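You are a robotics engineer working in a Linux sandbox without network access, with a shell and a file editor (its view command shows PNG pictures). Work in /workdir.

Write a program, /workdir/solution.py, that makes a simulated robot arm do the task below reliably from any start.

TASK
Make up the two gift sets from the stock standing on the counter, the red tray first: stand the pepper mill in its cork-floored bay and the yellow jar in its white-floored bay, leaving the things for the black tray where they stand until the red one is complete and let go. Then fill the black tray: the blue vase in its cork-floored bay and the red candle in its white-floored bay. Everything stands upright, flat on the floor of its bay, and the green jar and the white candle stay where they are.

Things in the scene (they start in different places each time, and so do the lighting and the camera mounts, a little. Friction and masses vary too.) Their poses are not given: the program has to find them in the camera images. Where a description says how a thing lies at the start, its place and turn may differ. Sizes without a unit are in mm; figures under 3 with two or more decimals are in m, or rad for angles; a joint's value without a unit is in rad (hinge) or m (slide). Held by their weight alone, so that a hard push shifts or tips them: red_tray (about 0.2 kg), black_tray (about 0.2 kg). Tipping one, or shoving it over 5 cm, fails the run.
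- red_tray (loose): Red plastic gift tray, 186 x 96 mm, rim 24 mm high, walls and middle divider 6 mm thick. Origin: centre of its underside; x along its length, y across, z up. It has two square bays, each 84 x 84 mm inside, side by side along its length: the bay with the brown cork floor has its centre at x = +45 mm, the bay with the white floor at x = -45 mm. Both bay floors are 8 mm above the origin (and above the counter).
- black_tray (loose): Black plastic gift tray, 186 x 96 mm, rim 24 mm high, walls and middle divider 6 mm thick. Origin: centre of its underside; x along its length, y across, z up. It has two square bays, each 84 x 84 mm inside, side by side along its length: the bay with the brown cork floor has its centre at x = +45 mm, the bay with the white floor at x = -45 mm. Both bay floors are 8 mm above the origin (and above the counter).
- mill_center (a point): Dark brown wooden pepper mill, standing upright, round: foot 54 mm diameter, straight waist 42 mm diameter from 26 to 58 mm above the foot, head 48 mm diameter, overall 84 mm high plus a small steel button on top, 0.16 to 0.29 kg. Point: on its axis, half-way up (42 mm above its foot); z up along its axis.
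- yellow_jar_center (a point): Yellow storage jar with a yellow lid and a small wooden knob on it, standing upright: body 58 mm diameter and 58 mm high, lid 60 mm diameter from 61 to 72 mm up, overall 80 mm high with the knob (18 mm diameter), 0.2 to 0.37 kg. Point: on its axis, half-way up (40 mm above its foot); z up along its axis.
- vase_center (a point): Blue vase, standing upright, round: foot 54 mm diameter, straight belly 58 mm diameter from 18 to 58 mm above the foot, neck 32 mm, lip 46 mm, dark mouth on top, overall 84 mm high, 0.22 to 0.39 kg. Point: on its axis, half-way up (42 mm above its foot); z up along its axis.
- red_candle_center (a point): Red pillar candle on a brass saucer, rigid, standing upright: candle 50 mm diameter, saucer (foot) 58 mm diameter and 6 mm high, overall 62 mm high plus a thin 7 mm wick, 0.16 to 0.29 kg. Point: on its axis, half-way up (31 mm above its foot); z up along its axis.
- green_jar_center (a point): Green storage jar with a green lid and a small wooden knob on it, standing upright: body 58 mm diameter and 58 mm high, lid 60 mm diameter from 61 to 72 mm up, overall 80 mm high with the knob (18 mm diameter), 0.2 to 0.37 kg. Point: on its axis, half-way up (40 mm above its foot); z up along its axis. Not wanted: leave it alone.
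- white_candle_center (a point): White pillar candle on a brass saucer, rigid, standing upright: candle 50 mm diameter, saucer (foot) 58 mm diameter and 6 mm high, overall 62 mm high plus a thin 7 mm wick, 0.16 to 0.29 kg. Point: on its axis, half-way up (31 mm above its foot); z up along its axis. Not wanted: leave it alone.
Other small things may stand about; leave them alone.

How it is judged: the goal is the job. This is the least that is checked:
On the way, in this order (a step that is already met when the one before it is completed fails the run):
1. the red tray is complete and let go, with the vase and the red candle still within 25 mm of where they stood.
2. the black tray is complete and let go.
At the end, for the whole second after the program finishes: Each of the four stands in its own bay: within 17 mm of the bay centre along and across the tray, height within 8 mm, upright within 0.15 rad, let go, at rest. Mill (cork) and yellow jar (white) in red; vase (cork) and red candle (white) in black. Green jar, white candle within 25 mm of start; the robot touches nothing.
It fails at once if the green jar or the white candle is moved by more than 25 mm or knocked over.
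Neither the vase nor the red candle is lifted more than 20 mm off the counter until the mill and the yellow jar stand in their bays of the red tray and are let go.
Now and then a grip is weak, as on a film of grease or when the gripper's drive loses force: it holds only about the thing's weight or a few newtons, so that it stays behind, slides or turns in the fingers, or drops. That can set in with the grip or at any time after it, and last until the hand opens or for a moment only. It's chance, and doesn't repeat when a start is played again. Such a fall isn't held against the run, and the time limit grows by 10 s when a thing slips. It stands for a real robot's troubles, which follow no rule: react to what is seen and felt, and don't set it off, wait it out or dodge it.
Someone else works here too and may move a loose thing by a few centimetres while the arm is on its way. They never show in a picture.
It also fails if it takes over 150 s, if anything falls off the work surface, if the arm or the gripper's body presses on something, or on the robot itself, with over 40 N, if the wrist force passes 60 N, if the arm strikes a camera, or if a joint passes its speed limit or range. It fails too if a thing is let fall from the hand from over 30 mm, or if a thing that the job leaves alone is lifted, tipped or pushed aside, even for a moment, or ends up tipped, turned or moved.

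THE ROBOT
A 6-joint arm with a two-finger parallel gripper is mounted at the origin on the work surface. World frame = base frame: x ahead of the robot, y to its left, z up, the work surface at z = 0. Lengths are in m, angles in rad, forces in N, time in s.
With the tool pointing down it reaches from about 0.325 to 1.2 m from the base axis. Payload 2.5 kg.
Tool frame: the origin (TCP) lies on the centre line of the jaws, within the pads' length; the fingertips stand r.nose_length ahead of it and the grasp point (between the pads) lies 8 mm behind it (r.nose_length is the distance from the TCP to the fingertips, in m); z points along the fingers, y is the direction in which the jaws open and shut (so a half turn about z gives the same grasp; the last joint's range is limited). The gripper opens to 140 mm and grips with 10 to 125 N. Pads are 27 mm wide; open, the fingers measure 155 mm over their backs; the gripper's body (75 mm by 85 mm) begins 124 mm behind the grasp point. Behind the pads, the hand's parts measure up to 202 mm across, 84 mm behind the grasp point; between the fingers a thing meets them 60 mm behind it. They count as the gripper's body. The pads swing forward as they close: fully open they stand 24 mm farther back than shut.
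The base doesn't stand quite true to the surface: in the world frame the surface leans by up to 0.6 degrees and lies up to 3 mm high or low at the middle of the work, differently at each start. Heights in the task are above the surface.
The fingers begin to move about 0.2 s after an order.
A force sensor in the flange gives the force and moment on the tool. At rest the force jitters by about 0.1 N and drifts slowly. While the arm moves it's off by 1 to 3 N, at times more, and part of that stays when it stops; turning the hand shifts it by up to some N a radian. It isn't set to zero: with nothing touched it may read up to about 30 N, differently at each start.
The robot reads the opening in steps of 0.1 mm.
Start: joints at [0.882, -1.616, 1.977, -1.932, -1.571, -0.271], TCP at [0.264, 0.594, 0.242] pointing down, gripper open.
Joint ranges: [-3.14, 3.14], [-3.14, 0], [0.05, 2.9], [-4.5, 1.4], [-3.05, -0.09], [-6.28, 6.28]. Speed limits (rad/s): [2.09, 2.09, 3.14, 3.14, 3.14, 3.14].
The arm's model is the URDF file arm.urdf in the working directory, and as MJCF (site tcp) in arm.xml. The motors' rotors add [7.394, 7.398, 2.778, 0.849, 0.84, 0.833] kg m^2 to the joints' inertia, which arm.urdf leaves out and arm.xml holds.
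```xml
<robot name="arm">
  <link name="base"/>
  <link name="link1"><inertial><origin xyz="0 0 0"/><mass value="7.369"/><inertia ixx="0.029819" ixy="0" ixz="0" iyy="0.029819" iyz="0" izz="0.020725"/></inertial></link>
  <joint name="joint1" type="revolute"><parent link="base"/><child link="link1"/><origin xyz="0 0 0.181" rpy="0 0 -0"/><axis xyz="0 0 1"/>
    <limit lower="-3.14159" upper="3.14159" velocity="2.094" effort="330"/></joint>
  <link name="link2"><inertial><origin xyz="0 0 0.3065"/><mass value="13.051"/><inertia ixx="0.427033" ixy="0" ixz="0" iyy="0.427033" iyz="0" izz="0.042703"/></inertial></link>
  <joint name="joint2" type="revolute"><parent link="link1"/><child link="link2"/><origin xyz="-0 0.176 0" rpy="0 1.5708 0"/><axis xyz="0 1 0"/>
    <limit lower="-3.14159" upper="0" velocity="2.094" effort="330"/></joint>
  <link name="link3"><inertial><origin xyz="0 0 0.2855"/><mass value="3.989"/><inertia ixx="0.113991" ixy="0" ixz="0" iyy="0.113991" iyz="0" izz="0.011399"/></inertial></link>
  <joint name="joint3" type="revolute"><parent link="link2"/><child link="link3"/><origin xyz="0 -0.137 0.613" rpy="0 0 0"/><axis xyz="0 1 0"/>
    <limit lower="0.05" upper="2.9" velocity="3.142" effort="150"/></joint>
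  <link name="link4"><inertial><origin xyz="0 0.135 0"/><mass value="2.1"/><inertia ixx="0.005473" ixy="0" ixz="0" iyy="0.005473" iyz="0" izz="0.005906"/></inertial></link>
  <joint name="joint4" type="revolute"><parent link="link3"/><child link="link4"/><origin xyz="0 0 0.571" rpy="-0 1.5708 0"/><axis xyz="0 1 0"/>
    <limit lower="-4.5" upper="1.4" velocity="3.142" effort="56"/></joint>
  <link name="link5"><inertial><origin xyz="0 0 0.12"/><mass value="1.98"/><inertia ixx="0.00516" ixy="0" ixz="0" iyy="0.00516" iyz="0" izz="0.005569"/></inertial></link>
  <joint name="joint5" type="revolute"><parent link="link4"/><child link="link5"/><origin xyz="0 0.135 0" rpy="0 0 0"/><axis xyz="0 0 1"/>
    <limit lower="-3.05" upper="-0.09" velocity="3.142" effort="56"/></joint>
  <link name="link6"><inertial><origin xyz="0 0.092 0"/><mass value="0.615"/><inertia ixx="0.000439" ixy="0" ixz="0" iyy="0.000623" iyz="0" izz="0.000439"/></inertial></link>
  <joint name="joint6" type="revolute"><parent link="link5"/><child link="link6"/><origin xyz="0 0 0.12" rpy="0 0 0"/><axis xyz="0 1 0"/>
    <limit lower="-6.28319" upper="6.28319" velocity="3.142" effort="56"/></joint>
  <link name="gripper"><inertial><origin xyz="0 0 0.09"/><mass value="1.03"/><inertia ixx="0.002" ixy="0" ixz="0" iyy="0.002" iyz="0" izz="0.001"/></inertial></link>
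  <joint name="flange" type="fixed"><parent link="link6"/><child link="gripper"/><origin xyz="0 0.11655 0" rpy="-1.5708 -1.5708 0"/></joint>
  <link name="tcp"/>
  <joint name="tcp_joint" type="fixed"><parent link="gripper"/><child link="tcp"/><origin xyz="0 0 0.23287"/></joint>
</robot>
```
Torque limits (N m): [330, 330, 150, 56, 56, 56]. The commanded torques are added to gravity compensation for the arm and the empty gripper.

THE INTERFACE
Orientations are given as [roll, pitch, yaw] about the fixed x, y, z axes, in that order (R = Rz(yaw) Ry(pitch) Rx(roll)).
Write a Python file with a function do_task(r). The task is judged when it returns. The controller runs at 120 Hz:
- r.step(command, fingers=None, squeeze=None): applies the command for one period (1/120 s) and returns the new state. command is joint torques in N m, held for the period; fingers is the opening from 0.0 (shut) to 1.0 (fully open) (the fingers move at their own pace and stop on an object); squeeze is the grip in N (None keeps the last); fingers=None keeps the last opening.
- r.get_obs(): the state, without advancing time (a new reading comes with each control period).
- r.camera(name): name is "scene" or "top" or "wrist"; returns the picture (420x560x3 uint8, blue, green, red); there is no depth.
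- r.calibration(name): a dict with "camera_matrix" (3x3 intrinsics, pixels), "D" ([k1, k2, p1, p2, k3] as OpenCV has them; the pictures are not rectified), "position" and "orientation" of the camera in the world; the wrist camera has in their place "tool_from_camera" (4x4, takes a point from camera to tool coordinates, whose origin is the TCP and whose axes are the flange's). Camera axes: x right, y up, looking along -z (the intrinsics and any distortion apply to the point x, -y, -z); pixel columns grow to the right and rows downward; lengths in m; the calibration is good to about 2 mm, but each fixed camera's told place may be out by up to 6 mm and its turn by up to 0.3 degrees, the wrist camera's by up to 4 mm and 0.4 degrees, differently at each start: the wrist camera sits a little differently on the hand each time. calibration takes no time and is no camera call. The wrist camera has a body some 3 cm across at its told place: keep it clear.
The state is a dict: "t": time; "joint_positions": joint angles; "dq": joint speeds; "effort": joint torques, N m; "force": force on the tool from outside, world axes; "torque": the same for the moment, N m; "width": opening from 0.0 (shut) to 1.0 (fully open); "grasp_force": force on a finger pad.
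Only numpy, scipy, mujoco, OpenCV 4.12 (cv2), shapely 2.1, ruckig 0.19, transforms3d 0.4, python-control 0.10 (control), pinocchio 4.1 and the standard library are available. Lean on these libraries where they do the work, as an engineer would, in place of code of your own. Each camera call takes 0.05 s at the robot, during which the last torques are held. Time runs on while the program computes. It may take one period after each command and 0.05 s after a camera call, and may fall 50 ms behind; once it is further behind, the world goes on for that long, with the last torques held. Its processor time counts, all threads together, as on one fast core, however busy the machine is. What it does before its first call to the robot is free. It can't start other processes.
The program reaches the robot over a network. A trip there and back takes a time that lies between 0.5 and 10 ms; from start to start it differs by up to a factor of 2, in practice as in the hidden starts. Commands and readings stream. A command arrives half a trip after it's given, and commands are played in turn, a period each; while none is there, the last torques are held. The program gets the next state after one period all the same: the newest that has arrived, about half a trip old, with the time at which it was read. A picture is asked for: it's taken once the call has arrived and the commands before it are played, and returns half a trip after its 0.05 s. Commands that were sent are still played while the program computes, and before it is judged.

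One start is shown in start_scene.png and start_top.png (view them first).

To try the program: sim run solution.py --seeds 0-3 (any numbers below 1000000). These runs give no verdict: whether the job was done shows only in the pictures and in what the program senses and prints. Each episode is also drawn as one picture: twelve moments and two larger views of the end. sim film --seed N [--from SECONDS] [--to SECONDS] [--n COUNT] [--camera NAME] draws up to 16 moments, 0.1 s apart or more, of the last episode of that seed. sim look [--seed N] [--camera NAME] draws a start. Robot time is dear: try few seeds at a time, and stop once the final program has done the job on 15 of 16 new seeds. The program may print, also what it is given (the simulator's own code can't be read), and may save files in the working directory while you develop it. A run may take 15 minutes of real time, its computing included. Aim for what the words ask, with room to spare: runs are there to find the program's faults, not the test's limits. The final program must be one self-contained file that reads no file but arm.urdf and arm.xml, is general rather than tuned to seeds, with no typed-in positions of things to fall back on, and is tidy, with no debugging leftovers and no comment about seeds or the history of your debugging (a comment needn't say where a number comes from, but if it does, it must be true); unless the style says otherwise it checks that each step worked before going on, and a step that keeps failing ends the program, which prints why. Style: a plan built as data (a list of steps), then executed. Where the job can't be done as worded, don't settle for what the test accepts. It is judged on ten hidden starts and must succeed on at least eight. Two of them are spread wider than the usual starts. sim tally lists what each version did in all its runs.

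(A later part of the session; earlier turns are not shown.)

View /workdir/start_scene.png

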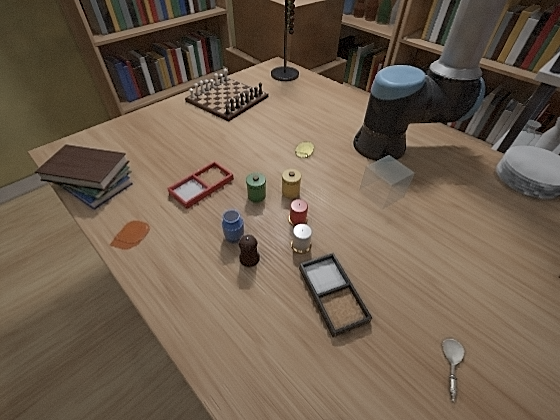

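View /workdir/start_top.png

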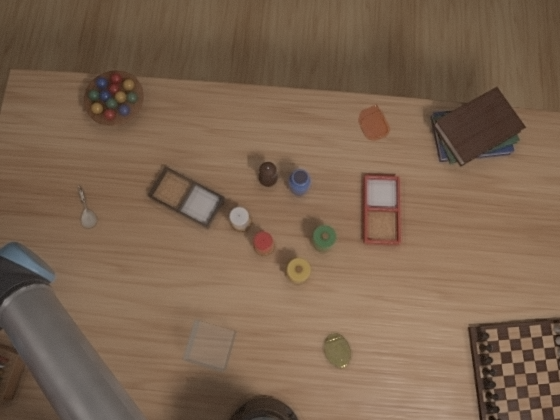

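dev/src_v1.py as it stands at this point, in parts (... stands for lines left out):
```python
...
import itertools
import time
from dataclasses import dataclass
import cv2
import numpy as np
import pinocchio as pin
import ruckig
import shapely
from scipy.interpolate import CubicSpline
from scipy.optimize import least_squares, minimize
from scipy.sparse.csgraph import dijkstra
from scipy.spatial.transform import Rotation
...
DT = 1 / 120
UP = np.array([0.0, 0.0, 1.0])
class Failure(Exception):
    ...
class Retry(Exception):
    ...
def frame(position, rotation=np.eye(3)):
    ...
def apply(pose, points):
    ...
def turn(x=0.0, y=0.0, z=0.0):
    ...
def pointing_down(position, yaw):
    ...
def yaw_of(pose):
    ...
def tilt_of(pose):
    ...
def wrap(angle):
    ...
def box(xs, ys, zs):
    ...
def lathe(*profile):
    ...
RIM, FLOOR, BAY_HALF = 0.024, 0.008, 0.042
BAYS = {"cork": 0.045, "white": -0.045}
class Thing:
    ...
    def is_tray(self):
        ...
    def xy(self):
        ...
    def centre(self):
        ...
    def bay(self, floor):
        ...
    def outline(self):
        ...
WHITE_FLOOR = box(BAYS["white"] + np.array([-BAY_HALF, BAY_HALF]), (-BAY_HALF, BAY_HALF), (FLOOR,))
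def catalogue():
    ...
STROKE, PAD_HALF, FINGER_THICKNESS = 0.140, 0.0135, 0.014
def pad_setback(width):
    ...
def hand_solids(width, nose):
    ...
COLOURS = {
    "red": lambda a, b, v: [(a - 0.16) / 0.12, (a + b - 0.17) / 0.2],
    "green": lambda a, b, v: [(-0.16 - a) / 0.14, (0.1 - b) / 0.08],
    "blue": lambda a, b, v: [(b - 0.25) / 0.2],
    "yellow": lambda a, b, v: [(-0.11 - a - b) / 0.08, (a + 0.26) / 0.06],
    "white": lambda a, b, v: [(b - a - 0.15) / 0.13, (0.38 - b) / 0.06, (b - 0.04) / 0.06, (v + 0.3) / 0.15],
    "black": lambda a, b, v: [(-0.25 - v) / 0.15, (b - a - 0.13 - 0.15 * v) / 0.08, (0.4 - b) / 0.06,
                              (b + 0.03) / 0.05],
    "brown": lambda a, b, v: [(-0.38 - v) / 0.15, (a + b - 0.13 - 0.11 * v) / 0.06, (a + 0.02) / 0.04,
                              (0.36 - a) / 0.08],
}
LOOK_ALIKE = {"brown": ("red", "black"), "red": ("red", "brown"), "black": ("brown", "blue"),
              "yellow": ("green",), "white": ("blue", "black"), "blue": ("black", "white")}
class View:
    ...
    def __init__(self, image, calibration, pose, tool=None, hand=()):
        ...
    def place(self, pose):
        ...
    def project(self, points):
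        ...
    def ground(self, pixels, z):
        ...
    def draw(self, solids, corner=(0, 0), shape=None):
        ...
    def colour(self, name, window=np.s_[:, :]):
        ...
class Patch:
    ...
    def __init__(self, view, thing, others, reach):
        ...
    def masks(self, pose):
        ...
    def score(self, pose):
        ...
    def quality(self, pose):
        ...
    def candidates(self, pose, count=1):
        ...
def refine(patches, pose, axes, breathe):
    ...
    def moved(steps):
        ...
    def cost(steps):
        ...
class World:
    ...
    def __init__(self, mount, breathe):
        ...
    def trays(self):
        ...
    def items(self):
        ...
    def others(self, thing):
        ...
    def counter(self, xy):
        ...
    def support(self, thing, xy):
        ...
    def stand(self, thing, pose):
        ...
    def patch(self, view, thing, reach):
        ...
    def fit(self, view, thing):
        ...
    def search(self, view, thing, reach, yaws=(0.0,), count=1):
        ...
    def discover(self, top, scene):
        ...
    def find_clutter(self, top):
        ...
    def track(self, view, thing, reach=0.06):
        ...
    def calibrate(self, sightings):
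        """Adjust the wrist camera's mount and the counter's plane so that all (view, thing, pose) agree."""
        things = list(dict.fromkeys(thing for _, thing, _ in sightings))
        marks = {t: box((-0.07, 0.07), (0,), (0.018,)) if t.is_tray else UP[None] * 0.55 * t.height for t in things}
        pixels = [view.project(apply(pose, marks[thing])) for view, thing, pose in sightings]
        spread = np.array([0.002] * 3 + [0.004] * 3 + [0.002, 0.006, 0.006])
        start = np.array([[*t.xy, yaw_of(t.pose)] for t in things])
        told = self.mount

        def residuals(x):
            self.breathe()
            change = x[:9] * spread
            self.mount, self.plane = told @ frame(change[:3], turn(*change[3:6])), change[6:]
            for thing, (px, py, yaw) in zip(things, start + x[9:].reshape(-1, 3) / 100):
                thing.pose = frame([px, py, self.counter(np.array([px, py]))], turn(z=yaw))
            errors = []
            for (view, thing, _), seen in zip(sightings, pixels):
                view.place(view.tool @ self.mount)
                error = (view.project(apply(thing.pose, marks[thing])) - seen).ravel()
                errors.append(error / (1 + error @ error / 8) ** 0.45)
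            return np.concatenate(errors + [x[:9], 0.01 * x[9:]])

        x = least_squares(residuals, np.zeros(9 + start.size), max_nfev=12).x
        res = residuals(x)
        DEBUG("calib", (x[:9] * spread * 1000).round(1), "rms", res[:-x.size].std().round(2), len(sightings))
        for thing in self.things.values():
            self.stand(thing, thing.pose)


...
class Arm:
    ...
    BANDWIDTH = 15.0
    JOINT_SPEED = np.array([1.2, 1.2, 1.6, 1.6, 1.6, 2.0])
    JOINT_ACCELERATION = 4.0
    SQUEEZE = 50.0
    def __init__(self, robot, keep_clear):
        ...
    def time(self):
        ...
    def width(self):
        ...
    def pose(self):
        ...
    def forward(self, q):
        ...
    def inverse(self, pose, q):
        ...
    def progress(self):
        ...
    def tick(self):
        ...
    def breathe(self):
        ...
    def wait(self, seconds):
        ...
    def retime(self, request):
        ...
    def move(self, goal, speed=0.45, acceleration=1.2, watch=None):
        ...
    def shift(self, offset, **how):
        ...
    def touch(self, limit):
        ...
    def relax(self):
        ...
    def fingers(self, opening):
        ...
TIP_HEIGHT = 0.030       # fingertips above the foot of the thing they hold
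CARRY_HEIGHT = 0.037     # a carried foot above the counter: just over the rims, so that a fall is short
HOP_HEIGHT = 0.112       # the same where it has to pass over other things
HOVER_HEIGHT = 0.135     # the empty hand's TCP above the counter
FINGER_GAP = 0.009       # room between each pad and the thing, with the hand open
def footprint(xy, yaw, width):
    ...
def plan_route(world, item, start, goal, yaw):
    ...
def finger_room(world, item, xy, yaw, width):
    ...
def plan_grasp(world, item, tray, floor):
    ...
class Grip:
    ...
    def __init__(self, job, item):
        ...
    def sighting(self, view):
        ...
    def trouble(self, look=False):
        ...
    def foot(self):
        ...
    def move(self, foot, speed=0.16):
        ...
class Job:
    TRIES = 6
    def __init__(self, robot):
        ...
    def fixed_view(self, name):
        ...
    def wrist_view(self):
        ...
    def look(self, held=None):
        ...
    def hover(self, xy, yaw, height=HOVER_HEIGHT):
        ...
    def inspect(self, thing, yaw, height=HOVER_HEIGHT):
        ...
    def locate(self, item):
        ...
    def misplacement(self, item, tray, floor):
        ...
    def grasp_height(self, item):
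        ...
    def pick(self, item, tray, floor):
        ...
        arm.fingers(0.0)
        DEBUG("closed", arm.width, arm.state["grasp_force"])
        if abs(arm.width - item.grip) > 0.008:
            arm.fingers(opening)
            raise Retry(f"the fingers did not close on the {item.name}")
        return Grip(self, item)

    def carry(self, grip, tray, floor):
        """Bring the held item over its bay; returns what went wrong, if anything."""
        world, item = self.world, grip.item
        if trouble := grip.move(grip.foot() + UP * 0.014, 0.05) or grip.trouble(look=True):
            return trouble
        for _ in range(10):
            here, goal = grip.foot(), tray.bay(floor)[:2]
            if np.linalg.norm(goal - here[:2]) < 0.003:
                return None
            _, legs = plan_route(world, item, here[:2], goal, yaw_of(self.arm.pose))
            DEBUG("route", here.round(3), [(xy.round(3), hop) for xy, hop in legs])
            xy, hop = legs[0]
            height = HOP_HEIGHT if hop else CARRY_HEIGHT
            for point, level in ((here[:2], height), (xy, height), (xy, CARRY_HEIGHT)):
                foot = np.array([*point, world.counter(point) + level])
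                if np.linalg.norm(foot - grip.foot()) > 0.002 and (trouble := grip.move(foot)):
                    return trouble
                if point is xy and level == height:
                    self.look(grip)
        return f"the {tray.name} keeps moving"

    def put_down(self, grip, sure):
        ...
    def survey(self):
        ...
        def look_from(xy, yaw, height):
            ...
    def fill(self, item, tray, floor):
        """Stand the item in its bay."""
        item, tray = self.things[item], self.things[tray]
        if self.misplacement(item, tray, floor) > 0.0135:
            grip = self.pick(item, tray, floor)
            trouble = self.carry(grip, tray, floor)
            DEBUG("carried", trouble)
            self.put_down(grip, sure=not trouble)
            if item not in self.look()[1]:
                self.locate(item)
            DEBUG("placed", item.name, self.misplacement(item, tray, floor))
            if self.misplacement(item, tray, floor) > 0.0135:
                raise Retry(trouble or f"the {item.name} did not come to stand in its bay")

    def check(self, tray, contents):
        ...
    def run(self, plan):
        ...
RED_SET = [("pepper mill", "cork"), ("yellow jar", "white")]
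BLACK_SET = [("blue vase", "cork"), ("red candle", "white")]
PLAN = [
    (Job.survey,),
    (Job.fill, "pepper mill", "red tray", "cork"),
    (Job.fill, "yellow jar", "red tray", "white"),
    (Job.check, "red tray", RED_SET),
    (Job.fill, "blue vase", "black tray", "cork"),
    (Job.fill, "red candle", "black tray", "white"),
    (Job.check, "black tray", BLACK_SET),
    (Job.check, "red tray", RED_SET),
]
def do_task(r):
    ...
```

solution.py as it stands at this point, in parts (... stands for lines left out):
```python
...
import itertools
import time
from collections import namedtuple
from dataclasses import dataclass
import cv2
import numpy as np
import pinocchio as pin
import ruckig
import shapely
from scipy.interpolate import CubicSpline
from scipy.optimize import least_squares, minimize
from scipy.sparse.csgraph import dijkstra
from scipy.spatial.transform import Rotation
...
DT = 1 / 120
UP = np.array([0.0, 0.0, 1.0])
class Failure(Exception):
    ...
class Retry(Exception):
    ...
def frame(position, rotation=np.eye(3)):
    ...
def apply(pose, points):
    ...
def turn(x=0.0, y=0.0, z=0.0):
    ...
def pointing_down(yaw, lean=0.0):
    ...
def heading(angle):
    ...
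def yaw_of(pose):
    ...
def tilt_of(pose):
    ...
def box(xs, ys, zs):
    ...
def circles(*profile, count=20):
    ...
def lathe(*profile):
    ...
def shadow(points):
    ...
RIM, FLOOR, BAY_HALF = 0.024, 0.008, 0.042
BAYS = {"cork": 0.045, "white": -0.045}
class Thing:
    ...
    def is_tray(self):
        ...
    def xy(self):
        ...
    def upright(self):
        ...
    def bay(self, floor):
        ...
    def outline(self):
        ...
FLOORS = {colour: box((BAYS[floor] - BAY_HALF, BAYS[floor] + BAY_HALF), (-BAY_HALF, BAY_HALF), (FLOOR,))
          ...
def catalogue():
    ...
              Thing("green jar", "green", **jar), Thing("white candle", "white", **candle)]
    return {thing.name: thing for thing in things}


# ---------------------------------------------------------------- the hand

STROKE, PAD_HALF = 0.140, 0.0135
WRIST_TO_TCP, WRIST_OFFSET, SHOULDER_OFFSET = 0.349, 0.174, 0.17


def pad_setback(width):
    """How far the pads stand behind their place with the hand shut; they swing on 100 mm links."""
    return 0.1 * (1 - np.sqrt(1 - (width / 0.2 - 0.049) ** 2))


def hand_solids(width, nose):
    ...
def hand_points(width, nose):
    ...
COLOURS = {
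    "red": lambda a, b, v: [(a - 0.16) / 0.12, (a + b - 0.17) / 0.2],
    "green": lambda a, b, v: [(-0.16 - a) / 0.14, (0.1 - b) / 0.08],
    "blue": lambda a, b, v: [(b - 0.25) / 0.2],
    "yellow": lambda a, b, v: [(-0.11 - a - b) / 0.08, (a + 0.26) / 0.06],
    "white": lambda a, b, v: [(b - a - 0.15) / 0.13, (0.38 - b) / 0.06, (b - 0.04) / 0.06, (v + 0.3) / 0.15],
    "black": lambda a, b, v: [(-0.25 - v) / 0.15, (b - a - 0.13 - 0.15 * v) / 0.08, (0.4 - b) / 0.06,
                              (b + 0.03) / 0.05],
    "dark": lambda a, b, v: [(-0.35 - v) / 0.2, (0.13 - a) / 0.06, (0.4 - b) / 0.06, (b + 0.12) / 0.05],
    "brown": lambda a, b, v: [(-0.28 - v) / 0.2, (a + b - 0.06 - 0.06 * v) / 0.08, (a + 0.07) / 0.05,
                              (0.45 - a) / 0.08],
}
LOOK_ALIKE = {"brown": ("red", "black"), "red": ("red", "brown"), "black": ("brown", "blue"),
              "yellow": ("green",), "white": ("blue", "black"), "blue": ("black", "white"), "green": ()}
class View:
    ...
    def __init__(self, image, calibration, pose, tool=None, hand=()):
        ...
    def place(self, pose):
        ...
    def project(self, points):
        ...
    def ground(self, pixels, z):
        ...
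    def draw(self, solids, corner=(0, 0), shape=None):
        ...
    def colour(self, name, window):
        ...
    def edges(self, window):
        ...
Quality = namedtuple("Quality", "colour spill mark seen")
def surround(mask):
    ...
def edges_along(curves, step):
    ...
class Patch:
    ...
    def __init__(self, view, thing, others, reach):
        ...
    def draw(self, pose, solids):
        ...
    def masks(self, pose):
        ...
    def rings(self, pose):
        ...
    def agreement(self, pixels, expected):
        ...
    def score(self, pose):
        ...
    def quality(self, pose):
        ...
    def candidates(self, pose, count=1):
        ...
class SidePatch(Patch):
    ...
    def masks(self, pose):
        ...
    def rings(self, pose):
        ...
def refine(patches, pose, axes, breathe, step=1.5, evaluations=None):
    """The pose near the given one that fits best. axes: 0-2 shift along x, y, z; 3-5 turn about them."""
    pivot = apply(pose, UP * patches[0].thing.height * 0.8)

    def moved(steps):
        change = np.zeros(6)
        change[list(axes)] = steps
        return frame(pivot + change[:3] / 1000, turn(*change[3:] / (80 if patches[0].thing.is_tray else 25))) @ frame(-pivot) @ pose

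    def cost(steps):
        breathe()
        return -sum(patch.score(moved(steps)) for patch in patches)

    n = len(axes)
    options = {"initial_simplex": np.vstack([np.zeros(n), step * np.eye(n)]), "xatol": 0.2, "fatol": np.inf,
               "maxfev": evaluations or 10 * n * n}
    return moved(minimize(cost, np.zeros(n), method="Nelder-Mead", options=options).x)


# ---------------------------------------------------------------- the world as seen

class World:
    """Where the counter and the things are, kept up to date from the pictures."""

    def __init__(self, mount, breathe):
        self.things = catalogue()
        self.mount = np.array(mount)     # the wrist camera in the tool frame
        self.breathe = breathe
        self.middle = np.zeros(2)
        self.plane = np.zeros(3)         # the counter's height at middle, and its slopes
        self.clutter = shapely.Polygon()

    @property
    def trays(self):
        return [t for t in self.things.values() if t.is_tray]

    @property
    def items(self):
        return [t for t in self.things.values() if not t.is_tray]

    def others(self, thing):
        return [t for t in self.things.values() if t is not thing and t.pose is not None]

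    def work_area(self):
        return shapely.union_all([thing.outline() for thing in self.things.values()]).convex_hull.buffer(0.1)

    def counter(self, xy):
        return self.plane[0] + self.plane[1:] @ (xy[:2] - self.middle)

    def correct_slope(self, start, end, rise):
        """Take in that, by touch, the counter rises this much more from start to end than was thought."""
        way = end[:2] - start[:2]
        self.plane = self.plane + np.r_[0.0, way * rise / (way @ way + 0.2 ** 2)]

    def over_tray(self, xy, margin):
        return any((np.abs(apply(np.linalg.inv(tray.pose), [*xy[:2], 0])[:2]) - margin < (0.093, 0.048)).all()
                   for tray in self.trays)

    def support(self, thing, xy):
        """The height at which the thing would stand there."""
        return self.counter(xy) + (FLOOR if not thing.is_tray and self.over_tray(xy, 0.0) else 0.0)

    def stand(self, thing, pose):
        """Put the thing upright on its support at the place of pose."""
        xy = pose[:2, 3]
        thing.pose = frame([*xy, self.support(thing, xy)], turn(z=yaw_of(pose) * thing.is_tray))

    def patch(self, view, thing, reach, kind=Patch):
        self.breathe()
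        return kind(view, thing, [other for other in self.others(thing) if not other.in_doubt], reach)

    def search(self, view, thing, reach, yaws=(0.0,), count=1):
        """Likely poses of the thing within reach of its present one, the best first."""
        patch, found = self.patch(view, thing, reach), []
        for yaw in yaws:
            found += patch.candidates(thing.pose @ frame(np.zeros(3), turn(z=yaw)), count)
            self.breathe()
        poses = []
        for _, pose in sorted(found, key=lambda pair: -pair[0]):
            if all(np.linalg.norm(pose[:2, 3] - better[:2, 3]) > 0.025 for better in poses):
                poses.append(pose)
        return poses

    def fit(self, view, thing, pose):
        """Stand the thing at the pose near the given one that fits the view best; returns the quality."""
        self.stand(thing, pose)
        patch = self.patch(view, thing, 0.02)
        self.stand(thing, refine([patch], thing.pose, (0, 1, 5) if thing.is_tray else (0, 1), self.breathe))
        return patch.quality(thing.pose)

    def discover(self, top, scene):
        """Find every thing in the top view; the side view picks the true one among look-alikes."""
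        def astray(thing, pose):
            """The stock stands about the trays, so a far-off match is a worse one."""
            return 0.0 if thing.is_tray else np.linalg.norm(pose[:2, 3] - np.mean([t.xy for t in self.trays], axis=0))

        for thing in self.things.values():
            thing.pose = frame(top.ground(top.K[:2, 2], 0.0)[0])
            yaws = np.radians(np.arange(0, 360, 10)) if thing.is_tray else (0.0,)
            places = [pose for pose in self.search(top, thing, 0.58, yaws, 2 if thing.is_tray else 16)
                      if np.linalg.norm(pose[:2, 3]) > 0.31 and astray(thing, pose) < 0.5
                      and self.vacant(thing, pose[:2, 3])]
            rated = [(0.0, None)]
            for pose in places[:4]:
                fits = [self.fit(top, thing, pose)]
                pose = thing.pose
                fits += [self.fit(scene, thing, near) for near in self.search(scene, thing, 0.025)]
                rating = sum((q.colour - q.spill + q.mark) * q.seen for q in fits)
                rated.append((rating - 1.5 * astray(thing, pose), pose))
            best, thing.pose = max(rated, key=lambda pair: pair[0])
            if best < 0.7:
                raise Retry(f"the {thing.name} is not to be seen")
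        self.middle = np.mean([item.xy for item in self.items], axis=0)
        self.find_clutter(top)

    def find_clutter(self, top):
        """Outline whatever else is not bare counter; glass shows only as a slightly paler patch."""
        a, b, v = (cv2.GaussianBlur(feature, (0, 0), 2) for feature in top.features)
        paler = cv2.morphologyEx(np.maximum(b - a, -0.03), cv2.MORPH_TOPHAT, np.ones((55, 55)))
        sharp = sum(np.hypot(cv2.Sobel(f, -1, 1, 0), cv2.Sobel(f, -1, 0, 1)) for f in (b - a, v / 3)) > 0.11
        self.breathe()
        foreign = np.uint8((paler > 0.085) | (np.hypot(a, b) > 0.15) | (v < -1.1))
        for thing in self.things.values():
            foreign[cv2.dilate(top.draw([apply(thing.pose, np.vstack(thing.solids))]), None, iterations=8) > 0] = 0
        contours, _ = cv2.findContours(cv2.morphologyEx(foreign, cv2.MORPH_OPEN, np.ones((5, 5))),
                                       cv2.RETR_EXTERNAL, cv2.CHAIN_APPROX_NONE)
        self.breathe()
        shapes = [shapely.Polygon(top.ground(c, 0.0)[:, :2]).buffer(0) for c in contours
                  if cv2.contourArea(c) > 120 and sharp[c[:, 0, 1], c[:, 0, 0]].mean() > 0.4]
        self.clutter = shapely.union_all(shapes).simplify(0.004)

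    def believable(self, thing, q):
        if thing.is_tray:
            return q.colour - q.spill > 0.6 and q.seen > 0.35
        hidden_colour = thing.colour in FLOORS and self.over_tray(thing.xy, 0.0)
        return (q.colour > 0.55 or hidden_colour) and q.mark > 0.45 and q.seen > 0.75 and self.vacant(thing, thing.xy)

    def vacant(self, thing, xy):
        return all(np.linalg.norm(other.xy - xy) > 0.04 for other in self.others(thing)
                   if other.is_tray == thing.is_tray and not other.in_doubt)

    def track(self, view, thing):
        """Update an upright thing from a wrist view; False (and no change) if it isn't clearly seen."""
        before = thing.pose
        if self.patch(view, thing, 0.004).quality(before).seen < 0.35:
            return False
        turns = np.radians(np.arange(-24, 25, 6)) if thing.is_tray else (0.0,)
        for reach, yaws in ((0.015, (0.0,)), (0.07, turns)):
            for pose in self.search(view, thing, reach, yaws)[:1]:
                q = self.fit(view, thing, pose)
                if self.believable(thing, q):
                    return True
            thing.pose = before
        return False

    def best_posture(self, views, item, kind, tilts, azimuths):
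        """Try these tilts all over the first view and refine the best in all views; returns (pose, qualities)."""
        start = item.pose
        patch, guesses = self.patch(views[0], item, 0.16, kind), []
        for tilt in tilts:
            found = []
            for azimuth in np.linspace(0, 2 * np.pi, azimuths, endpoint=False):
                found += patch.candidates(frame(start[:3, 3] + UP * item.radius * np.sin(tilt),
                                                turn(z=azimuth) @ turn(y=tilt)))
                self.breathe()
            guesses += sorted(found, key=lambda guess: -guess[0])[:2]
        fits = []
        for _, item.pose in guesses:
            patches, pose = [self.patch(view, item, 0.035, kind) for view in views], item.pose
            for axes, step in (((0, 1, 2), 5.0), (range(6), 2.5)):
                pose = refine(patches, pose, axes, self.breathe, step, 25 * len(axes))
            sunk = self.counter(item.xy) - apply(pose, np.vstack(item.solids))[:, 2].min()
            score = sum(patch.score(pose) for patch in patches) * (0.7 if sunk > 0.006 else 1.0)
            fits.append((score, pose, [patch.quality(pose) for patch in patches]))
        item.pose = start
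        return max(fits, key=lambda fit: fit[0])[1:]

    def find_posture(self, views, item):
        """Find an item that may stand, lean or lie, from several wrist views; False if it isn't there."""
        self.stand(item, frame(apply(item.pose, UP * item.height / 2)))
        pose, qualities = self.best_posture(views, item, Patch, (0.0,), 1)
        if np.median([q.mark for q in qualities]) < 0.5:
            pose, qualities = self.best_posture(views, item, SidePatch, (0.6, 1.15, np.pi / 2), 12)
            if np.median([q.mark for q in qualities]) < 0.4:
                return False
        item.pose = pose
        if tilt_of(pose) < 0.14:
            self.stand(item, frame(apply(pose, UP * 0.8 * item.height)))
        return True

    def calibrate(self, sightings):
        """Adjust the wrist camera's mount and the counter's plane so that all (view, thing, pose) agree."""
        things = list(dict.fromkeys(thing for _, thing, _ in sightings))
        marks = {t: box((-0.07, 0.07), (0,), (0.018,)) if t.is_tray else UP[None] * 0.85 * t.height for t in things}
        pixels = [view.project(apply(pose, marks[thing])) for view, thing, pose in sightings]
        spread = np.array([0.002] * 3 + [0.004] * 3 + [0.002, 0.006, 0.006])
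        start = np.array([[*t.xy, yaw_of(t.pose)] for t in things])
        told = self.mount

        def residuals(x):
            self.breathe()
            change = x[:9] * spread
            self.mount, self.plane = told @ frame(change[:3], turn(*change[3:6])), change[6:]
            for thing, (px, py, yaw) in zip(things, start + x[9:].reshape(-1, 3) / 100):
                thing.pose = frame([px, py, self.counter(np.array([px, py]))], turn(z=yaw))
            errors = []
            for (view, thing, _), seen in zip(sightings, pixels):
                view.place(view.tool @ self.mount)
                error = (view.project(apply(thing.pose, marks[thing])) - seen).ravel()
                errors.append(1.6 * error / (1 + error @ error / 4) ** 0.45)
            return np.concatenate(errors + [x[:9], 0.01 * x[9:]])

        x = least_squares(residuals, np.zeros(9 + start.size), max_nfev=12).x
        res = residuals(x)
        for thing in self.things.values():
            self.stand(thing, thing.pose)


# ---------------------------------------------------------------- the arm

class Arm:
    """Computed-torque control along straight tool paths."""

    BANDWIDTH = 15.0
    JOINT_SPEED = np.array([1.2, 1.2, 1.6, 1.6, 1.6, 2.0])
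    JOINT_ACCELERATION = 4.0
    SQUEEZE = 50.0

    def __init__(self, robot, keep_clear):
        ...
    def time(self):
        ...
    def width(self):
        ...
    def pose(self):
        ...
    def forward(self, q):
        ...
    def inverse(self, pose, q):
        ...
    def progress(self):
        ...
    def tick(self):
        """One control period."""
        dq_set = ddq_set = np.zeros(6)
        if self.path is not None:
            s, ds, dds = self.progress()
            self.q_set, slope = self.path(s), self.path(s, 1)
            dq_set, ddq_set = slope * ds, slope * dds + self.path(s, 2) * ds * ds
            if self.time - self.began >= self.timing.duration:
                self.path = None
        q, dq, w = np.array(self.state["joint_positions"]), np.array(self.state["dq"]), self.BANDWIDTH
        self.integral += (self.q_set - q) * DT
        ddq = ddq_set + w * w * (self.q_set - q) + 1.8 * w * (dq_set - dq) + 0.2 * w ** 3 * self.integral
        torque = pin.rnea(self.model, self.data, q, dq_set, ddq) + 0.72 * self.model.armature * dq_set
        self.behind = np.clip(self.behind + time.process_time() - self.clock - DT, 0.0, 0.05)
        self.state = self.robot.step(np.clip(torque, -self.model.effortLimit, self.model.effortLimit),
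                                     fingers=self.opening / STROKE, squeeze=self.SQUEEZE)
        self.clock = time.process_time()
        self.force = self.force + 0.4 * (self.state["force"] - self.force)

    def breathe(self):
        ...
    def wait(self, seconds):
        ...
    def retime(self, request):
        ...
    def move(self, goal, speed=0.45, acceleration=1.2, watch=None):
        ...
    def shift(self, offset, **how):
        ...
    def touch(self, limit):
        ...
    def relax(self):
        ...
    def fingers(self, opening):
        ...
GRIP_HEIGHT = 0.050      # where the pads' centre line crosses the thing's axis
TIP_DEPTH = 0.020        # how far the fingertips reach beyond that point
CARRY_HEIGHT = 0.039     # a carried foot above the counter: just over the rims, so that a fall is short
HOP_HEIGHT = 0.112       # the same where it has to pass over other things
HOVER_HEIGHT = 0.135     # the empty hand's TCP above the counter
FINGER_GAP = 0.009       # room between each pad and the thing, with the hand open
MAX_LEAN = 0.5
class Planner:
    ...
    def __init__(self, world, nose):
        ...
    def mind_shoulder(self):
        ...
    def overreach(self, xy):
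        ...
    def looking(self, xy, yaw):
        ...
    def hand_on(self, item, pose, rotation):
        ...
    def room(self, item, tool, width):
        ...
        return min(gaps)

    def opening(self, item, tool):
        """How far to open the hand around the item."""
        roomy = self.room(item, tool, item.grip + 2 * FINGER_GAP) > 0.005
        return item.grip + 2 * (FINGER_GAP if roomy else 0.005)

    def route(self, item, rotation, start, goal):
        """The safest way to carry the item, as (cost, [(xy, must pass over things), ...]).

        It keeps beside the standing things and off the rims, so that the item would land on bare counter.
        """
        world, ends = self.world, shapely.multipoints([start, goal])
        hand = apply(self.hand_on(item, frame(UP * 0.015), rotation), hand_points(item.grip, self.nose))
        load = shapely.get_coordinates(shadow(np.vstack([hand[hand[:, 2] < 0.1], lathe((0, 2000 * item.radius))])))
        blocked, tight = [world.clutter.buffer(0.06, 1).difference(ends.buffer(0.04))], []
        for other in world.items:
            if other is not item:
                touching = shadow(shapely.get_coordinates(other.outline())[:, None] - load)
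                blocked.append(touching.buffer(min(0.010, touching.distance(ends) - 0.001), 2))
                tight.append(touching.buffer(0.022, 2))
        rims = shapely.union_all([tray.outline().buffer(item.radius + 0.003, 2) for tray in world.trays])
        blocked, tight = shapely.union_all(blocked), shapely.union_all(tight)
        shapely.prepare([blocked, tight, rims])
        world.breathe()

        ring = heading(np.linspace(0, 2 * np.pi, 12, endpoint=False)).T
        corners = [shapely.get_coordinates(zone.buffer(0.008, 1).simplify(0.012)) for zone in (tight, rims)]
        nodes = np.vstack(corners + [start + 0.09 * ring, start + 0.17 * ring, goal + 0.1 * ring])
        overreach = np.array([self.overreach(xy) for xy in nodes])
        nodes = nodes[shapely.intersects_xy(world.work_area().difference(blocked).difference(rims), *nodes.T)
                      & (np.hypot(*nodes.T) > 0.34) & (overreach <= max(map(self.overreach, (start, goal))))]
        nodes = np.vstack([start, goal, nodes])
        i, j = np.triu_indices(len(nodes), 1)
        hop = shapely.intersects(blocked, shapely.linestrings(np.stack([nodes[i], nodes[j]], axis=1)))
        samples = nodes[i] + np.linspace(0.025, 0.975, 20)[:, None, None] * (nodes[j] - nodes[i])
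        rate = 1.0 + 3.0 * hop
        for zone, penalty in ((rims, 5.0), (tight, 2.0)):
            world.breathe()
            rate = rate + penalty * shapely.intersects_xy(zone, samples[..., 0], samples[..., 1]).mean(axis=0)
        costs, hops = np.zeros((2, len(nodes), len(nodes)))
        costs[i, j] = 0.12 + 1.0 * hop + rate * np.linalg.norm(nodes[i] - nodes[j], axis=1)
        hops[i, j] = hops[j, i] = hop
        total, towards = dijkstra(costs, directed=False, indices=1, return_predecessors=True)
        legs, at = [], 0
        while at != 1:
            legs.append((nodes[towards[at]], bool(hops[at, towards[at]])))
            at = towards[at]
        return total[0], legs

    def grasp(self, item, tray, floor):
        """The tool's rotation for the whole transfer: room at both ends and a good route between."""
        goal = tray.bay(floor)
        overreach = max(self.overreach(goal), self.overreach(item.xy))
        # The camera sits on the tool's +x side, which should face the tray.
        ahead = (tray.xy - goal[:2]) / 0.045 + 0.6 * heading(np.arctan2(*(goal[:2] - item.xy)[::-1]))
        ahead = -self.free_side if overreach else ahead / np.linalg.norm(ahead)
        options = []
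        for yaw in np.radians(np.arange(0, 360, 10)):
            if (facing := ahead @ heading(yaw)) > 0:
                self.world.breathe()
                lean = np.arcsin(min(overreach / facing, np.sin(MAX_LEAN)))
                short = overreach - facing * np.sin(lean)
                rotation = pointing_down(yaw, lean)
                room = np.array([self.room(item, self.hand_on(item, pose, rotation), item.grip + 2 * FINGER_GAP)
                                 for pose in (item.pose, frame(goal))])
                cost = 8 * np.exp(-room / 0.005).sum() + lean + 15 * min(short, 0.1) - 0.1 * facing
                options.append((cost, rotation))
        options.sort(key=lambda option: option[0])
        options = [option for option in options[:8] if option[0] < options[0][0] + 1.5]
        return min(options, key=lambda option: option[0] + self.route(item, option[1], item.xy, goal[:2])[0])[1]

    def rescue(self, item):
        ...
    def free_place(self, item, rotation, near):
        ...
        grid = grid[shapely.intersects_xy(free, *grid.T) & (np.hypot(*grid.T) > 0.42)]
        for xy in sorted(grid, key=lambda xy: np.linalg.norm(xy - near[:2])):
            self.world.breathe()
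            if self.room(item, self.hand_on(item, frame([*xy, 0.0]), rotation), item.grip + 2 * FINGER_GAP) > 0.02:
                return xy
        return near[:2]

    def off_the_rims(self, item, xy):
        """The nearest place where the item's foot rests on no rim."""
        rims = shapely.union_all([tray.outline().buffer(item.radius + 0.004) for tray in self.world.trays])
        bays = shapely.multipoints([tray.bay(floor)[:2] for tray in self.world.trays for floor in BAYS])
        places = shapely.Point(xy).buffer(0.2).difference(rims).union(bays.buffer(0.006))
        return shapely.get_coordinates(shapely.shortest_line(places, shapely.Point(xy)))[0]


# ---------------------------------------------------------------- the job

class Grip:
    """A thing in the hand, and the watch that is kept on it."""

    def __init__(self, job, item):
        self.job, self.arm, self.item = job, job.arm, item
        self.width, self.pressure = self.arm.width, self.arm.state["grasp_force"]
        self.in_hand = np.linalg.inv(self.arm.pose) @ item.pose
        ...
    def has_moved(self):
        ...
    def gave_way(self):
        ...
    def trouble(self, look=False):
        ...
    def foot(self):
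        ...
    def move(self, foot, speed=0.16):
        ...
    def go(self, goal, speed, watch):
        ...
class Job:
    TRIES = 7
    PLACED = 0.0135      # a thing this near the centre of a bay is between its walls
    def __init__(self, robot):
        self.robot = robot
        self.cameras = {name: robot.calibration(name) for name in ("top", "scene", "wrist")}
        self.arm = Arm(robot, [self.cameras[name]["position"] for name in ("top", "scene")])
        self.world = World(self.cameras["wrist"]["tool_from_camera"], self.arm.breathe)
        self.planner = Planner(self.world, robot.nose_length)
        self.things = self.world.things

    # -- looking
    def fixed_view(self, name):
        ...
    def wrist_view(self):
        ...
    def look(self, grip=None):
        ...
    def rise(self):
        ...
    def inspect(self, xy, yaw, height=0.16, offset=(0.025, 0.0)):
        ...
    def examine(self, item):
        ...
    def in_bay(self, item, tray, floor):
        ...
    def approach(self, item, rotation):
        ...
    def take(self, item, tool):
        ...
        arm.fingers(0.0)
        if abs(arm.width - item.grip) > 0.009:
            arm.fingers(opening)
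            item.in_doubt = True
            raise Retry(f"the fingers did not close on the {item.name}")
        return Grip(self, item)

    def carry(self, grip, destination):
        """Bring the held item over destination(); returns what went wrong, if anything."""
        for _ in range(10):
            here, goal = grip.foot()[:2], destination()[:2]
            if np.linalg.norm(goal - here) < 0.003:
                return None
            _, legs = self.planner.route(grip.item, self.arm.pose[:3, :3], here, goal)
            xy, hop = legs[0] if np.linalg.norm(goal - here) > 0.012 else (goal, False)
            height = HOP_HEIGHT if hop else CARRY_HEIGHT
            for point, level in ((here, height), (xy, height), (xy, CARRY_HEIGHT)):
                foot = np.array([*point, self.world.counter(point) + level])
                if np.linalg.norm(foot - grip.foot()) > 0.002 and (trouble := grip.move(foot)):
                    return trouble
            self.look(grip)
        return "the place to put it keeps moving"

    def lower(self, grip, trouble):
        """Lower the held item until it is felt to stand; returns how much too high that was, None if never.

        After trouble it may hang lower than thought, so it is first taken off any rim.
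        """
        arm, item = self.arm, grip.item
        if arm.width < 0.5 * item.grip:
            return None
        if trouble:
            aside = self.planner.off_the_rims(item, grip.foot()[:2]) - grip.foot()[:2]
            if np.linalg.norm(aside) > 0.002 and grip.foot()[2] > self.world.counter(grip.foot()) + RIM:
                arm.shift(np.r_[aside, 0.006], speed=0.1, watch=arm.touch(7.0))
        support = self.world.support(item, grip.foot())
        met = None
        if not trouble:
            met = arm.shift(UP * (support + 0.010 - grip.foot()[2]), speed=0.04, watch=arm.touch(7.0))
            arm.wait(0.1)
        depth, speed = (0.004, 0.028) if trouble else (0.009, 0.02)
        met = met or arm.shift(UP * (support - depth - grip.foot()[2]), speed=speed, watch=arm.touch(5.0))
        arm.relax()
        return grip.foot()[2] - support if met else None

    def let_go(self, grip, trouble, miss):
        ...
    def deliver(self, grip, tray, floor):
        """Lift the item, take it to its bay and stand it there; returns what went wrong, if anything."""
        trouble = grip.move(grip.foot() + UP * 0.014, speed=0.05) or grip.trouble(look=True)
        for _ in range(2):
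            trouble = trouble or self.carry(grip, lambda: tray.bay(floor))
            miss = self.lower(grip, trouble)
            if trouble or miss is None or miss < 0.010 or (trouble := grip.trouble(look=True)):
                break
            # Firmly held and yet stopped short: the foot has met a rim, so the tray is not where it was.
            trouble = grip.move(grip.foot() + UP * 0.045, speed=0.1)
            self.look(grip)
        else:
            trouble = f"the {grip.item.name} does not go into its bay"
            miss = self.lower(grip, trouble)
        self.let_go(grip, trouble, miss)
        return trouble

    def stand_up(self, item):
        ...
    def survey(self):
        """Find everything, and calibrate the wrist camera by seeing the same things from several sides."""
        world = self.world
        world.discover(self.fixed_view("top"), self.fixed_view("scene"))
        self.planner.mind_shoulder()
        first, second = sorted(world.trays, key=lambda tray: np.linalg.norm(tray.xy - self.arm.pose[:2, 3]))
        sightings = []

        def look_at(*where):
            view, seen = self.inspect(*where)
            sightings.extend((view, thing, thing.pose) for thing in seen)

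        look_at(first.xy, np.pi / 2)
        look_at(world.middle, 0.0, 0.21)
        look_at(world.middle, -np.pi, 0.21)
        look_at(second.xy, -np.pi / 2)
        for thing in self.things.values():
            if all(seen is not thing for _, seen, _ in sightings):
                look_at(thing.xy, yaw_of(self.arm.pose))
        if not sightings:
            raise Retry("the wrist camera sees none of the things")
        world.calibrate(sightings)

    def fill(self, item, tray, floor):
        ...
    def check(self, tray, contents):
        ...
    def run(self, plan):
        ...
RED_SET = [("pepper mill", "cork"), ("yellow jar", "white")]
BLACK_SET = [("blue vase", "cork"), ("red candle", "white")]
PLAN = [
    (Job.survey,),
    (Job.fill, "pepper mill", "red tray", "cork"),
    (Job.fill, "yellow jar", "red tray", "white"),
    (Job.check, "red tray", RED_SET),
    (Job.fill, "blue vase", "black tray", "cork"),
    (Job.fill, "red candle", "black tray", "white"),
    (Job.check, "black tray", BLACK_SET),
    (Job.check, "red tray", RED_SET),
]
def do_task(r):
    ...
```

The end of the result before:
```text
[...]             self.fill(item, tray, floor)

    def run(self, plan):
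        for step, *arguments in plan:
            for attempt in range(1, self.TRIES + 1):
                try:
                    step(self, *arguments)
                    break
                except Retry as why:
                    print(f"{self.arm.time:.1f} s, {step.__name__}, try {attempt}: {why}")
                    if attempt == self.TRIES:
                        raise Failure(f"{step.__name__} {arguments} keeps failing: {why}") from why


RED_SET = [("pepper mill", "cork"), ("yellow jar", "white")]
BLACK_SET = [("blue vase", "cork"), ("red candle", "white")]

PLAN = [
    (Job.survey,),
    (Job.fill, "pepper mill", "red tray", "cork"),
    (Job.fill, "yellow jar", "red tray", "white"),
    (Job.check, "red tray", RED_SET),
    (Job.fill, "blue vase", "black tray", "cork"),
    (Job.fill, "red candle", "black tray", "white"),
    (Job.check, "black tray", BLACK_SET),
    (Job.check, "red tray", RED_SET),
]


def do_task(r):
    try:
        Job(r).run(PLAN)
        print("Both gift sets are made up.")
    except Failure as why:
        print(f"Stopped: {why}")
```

```bash
cd /workdir; python3 - <<'EOF'
exec(open('dev/ed.py').read())
rep('''        return frame(pivot + change[:3] / 1000, turn(*change[3:] / (80 if patches[0].thing.is_tray else 25))) @ frame(-pivot) @ pose''',
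'''        return frame(pivot + change[:3] / 1000, turn(*change[3:] / lever)) @ frame(-pivot) @ pose''')
rep('''    pivot = apply(pose, UP * patches[0].thing.height * 0.8)
''','''    thing = patches[0].thing
    pivot, lever = apply(pose, UP * thing.height * 0.8), 80 if thing.is_tray else 25    # all steps are in mm
''')
rep('''        x = least_squares(residuals, np.zeros(9 + start.size), max_nfev=12).x
        res = residuals(x)
''','''        x = least_squares(residuals, np.zeros(9 + start.size), max_nfev=12).x
        residuals(x)    # leaves the mount, the plane and the things at the solution
''')
rep('"rms", res[:-x.size].std().round(2), ','')
rep("def over_tray(self, xy, margin):","def over_tray(self, xy):")
rep("[:2]) - margin < (0.093","[:2]) < (0.093")
rep("over_tray(xy, 0.0)","over_tray(xy)"); rep("over_tray(thing.xy, 0.0)","over_tray(thing.xy)")
rep("    SQUEEZE = 50.0\n","    SQUEEZE = 50.0\n    DAMPING = 0.72       # the joints' viscous friction, per unit of rotor inertia\n")
rep("+ 0.72 * self.model.armature","+ self.DAMPING * self.model.armature")
rep('''WRIST_TO_TCP, WRIST_OFFSET, SHOULDER_OFFSET = 0.349, 0.174, 0.17
''','''WRIST_TO_TCP = 0.349
WRIST_OFFSET, SHOULDER_OFFSET = 0.174, 0.17     # how far both stand to the left of the base axis
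''')
rep('''    def route(self''','''    def collisions(self, item, rotation):
        """For each other item, the places where the carried item or the hand would touch it."""
        hand = apply(self.hand_on(item, frame(UP * 0.015), rotation), hand_points(item.grip, self.nose))
        load = shapely.get_coordinates(shadow(np.vstack([hand[hand[:, 2] < 0.1], lathe((0, 2000 * item.radius))])))
        return [shadow(shapely.get_coordinates(other.outline())[:, None] - load)
                for other in self.world.items if other is not item]

    def rims(self, item):
        """The places where the item's foot would be over a tray."""
        return shapely.union_all([tray.outline().buffer(item.radius + 0.004, 2) for tray in self.world.trays])

    def route(self''')
between("        hand = apply(self.hand_on(item, frame(UP * 0.015), rotation), hand_points(item.grip, self.nose))\n        load = shapely.get_coordinates(shadow(np.vstack([hand[hand[:, 2] < 0.1], lathe((0, 2000 * item.radius))])))\n        blocked","        shapely.prepare(",'''        blocked, tight = [world.clutter.buffer(0.06, 1).difference(ends.buffer(0.04))], []
        for touching in self.collisions(item, rotation):
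            blocked.append(touching.buffer(min(0.010, touching.distance(ends) - 0.001), 2))
            tight.append(touching.buffer(0.022, 2))
        blocked, tight, rims = shapely.union_all(blocked), shapely.union_all(tight), self.rims(item)
''')
between("    def off_the_rims","\n\n# ---------------------------------------------------------------- the job",'''    def landing(self, item, rotation, xy):
        """The nearest place where the item can be lowered without meeting a rim or another thing."""
        bays = shapely.multipoints([tray.bay(floor)[:2] for tray in self.world.trays for floor in BAYS])
        places = shapely.Point(xy).buffer(0.3).difference(self.rims(item)).union(bays.buffer(0.006))
        places = places.difference(shapely.union_all([*self.collisions(item, rotation), self.world.clutter]))
        return shapely.get_coordinates(shapely.shortest_line(places.buffer(-0.002), shapely.Point(xy)))[0]
''')
rep("self.planner.off_the_rims(item, grip.foot()[:2])","self.planner.landing(item, arm.pose[:3, :3], grip.foot()[:2])")
rep("so it is first taken off any rim.","so it is first taken clear of rims and other things.")
rep("        if arm.width < 0.5 * item.grip:\n","        if arm.width < 0.005:    # it has dropped out of the hand\n")
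between("            if (facing := ahead","        options.sort(",'''            facing = ahead @ heading(yaw)
            if facing <= 0:
                continue
            for lean in {0.0, np.arcsin(min(overreach / facing, np.sin(MAX_LEAN)))}:
                self.world.breathe()
                short = overreach - facing * np.sin(lean)
                rotation = pointing_down(yaw, lean)
                room = np.array([self.room(item, self.hand_on(item, pose, rotation), item.grip + 2 * FINGER_GAP)
                                 for pose in (item.pose, frame(goal))])
                cost = 8 * np.exp(-room / 0.005).sum() + lean + 25 * min(short, 0.1) - 0.1 * facing
                options.append((cost, rotation))
''')
rep("def carry(self, grip, destination):","def carry(self, grip, tray, floor):")
rep("over destination();","over its bay;")
rep("destination()[:2]","tray.bay(floor)[:2]")
rep('"the place to put it keeps moving"','f"the {tray.name} keeps moving"')
rep("self.carry(grip, lambda: tray.bay(floor))","self.carry(grip, tray, floor)")
rep('''        self.things = self.world.things
''','''        self.things = self.world.things
        self.out_of_view = self.arm.pose
''')
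rep('''        world = self.world
        world.discover''','''        world = self.world
        self.arm.move(self.out_of_view)
        world.discover''')
between("        for thing in self.things.values():\n            if all(seen is not thing","        world.calibrate(sightings)",'''        for thing in self.things.values():
            for quarter in range(4):
                if any(seen is thing for _, seen, _ in sightings):
                    break
                look_at(thing.xy, yaw_of(self.arm.pose) + (quarter > 0) * np.pi / 2)
            else:
                raise Retry(f"the wrist camera does not find the {thing.name}")
''')
save()
EOF
grep -v 'DEBUG(' dev/src.py > solution.py; python3 -m pyflakes solution.py; awk 'length>120' solution.py; time sim run solution.py --seeds 100-107
```

```text
seed 100: ran (72.78 s)
  peaks (forces smoothed over 0.04 s; joint_speed as a share of its limit): {'wrist_N': 11.27, 'joint_speed': 0.63}
  printed:
    Both gift sets are made up.
seed 101: ran (70.4 s)
  peaks (forces smoothed over 0.04 s; joint_speed as a share of its limit): {'wrist_N': 9.98, 'joint_speed': 0.63}
  printed:
    Both gift sets are made up.
seed 102: ran (78.38 s)
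  peaks (forces smoothed over 0.04 s; joint_speed as a share of its limit): {'wrist_N': 11.18, 'joint_speed': 0.63}; upsets: ['mill was moved 26 mm at 11.9 s']
  printed:
    13.5 s, fill, try 1: the pepper mill has been moved
    Both gift sets are made up.
seed 103: ran (84.26 s)
  peaks (forces smoothed over 0.04 s; joint_speed as a share of its limit): {'wrist_N': 15.14, 'joint_speed': 0.63}; upsets: ['mill was moved 18 mm at 3.4 s']
  printed:
    67.7 s, fill, try 1: the grip on the red candle gave way
    Both gift sets are made up.
seed 104: ran (82.12 s, 0.07 s of it while the program computed)
  peaks (forces smoothed over 0.04 s; joint_speed as a share of its limit): {'wrist_N': 10.04, 'joint_speed': 0.63}
  printed:
    40.1 s, fill, try 1: the yellow jar moved in the fingers
    Both gift sets are made up.
seed 105: ran (73.14 s)
  peaks (forces smoothed over 0.04 s; joint_speed as a share of its limit): {'wrist_N': 11.9, 'joint_speed': 0.63}; upsets: ['mill was moved 29 mm at 5.6 s']
  printed:
    Both gift sets are made up.
seed 106: ran (78.86 s)
  peaks (forces smoothed over 0.04 s; joint_speed as a share of its limit): {'wrist_N': 11.88, 'joint_speed': 0.63}
  printed:
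    20.0 s, fill, try 1: the grip on the pepper mill gave way
    Both gift sets are made up.
seed 107: ran (68.45 s)
  peaks (forces smoothed over 0.04 s; joint_speed as a share of its limit): {'wrist_N': 11.31, 'joint_speed': 0.63}
  printed:
    Both gift sets are made up.
seed 100 drawn, picture: /workdir/pics/film_48_100.png
seed 101 drawn, picture: /workdir/pics/film_48_101.png
seed 102 drawn, picture: /workdir/pics/film_48_102.png
seed 103 drawn, picture: /workdir/pics/film_48_103.png
seed 104 drawn, picture: /workdir/pics/film_48_104.png
seed 105 drawn, picture: /workdir/pics/film_48_105.png
seed 106 drawn, picture: /workdir/pics/film_48_106.png
seed 107 drawn, picture: /workdir/pics/film_48_107.png
8 run

real	6m0.045s
user	0m0.040s
sys	0m0.012s
```

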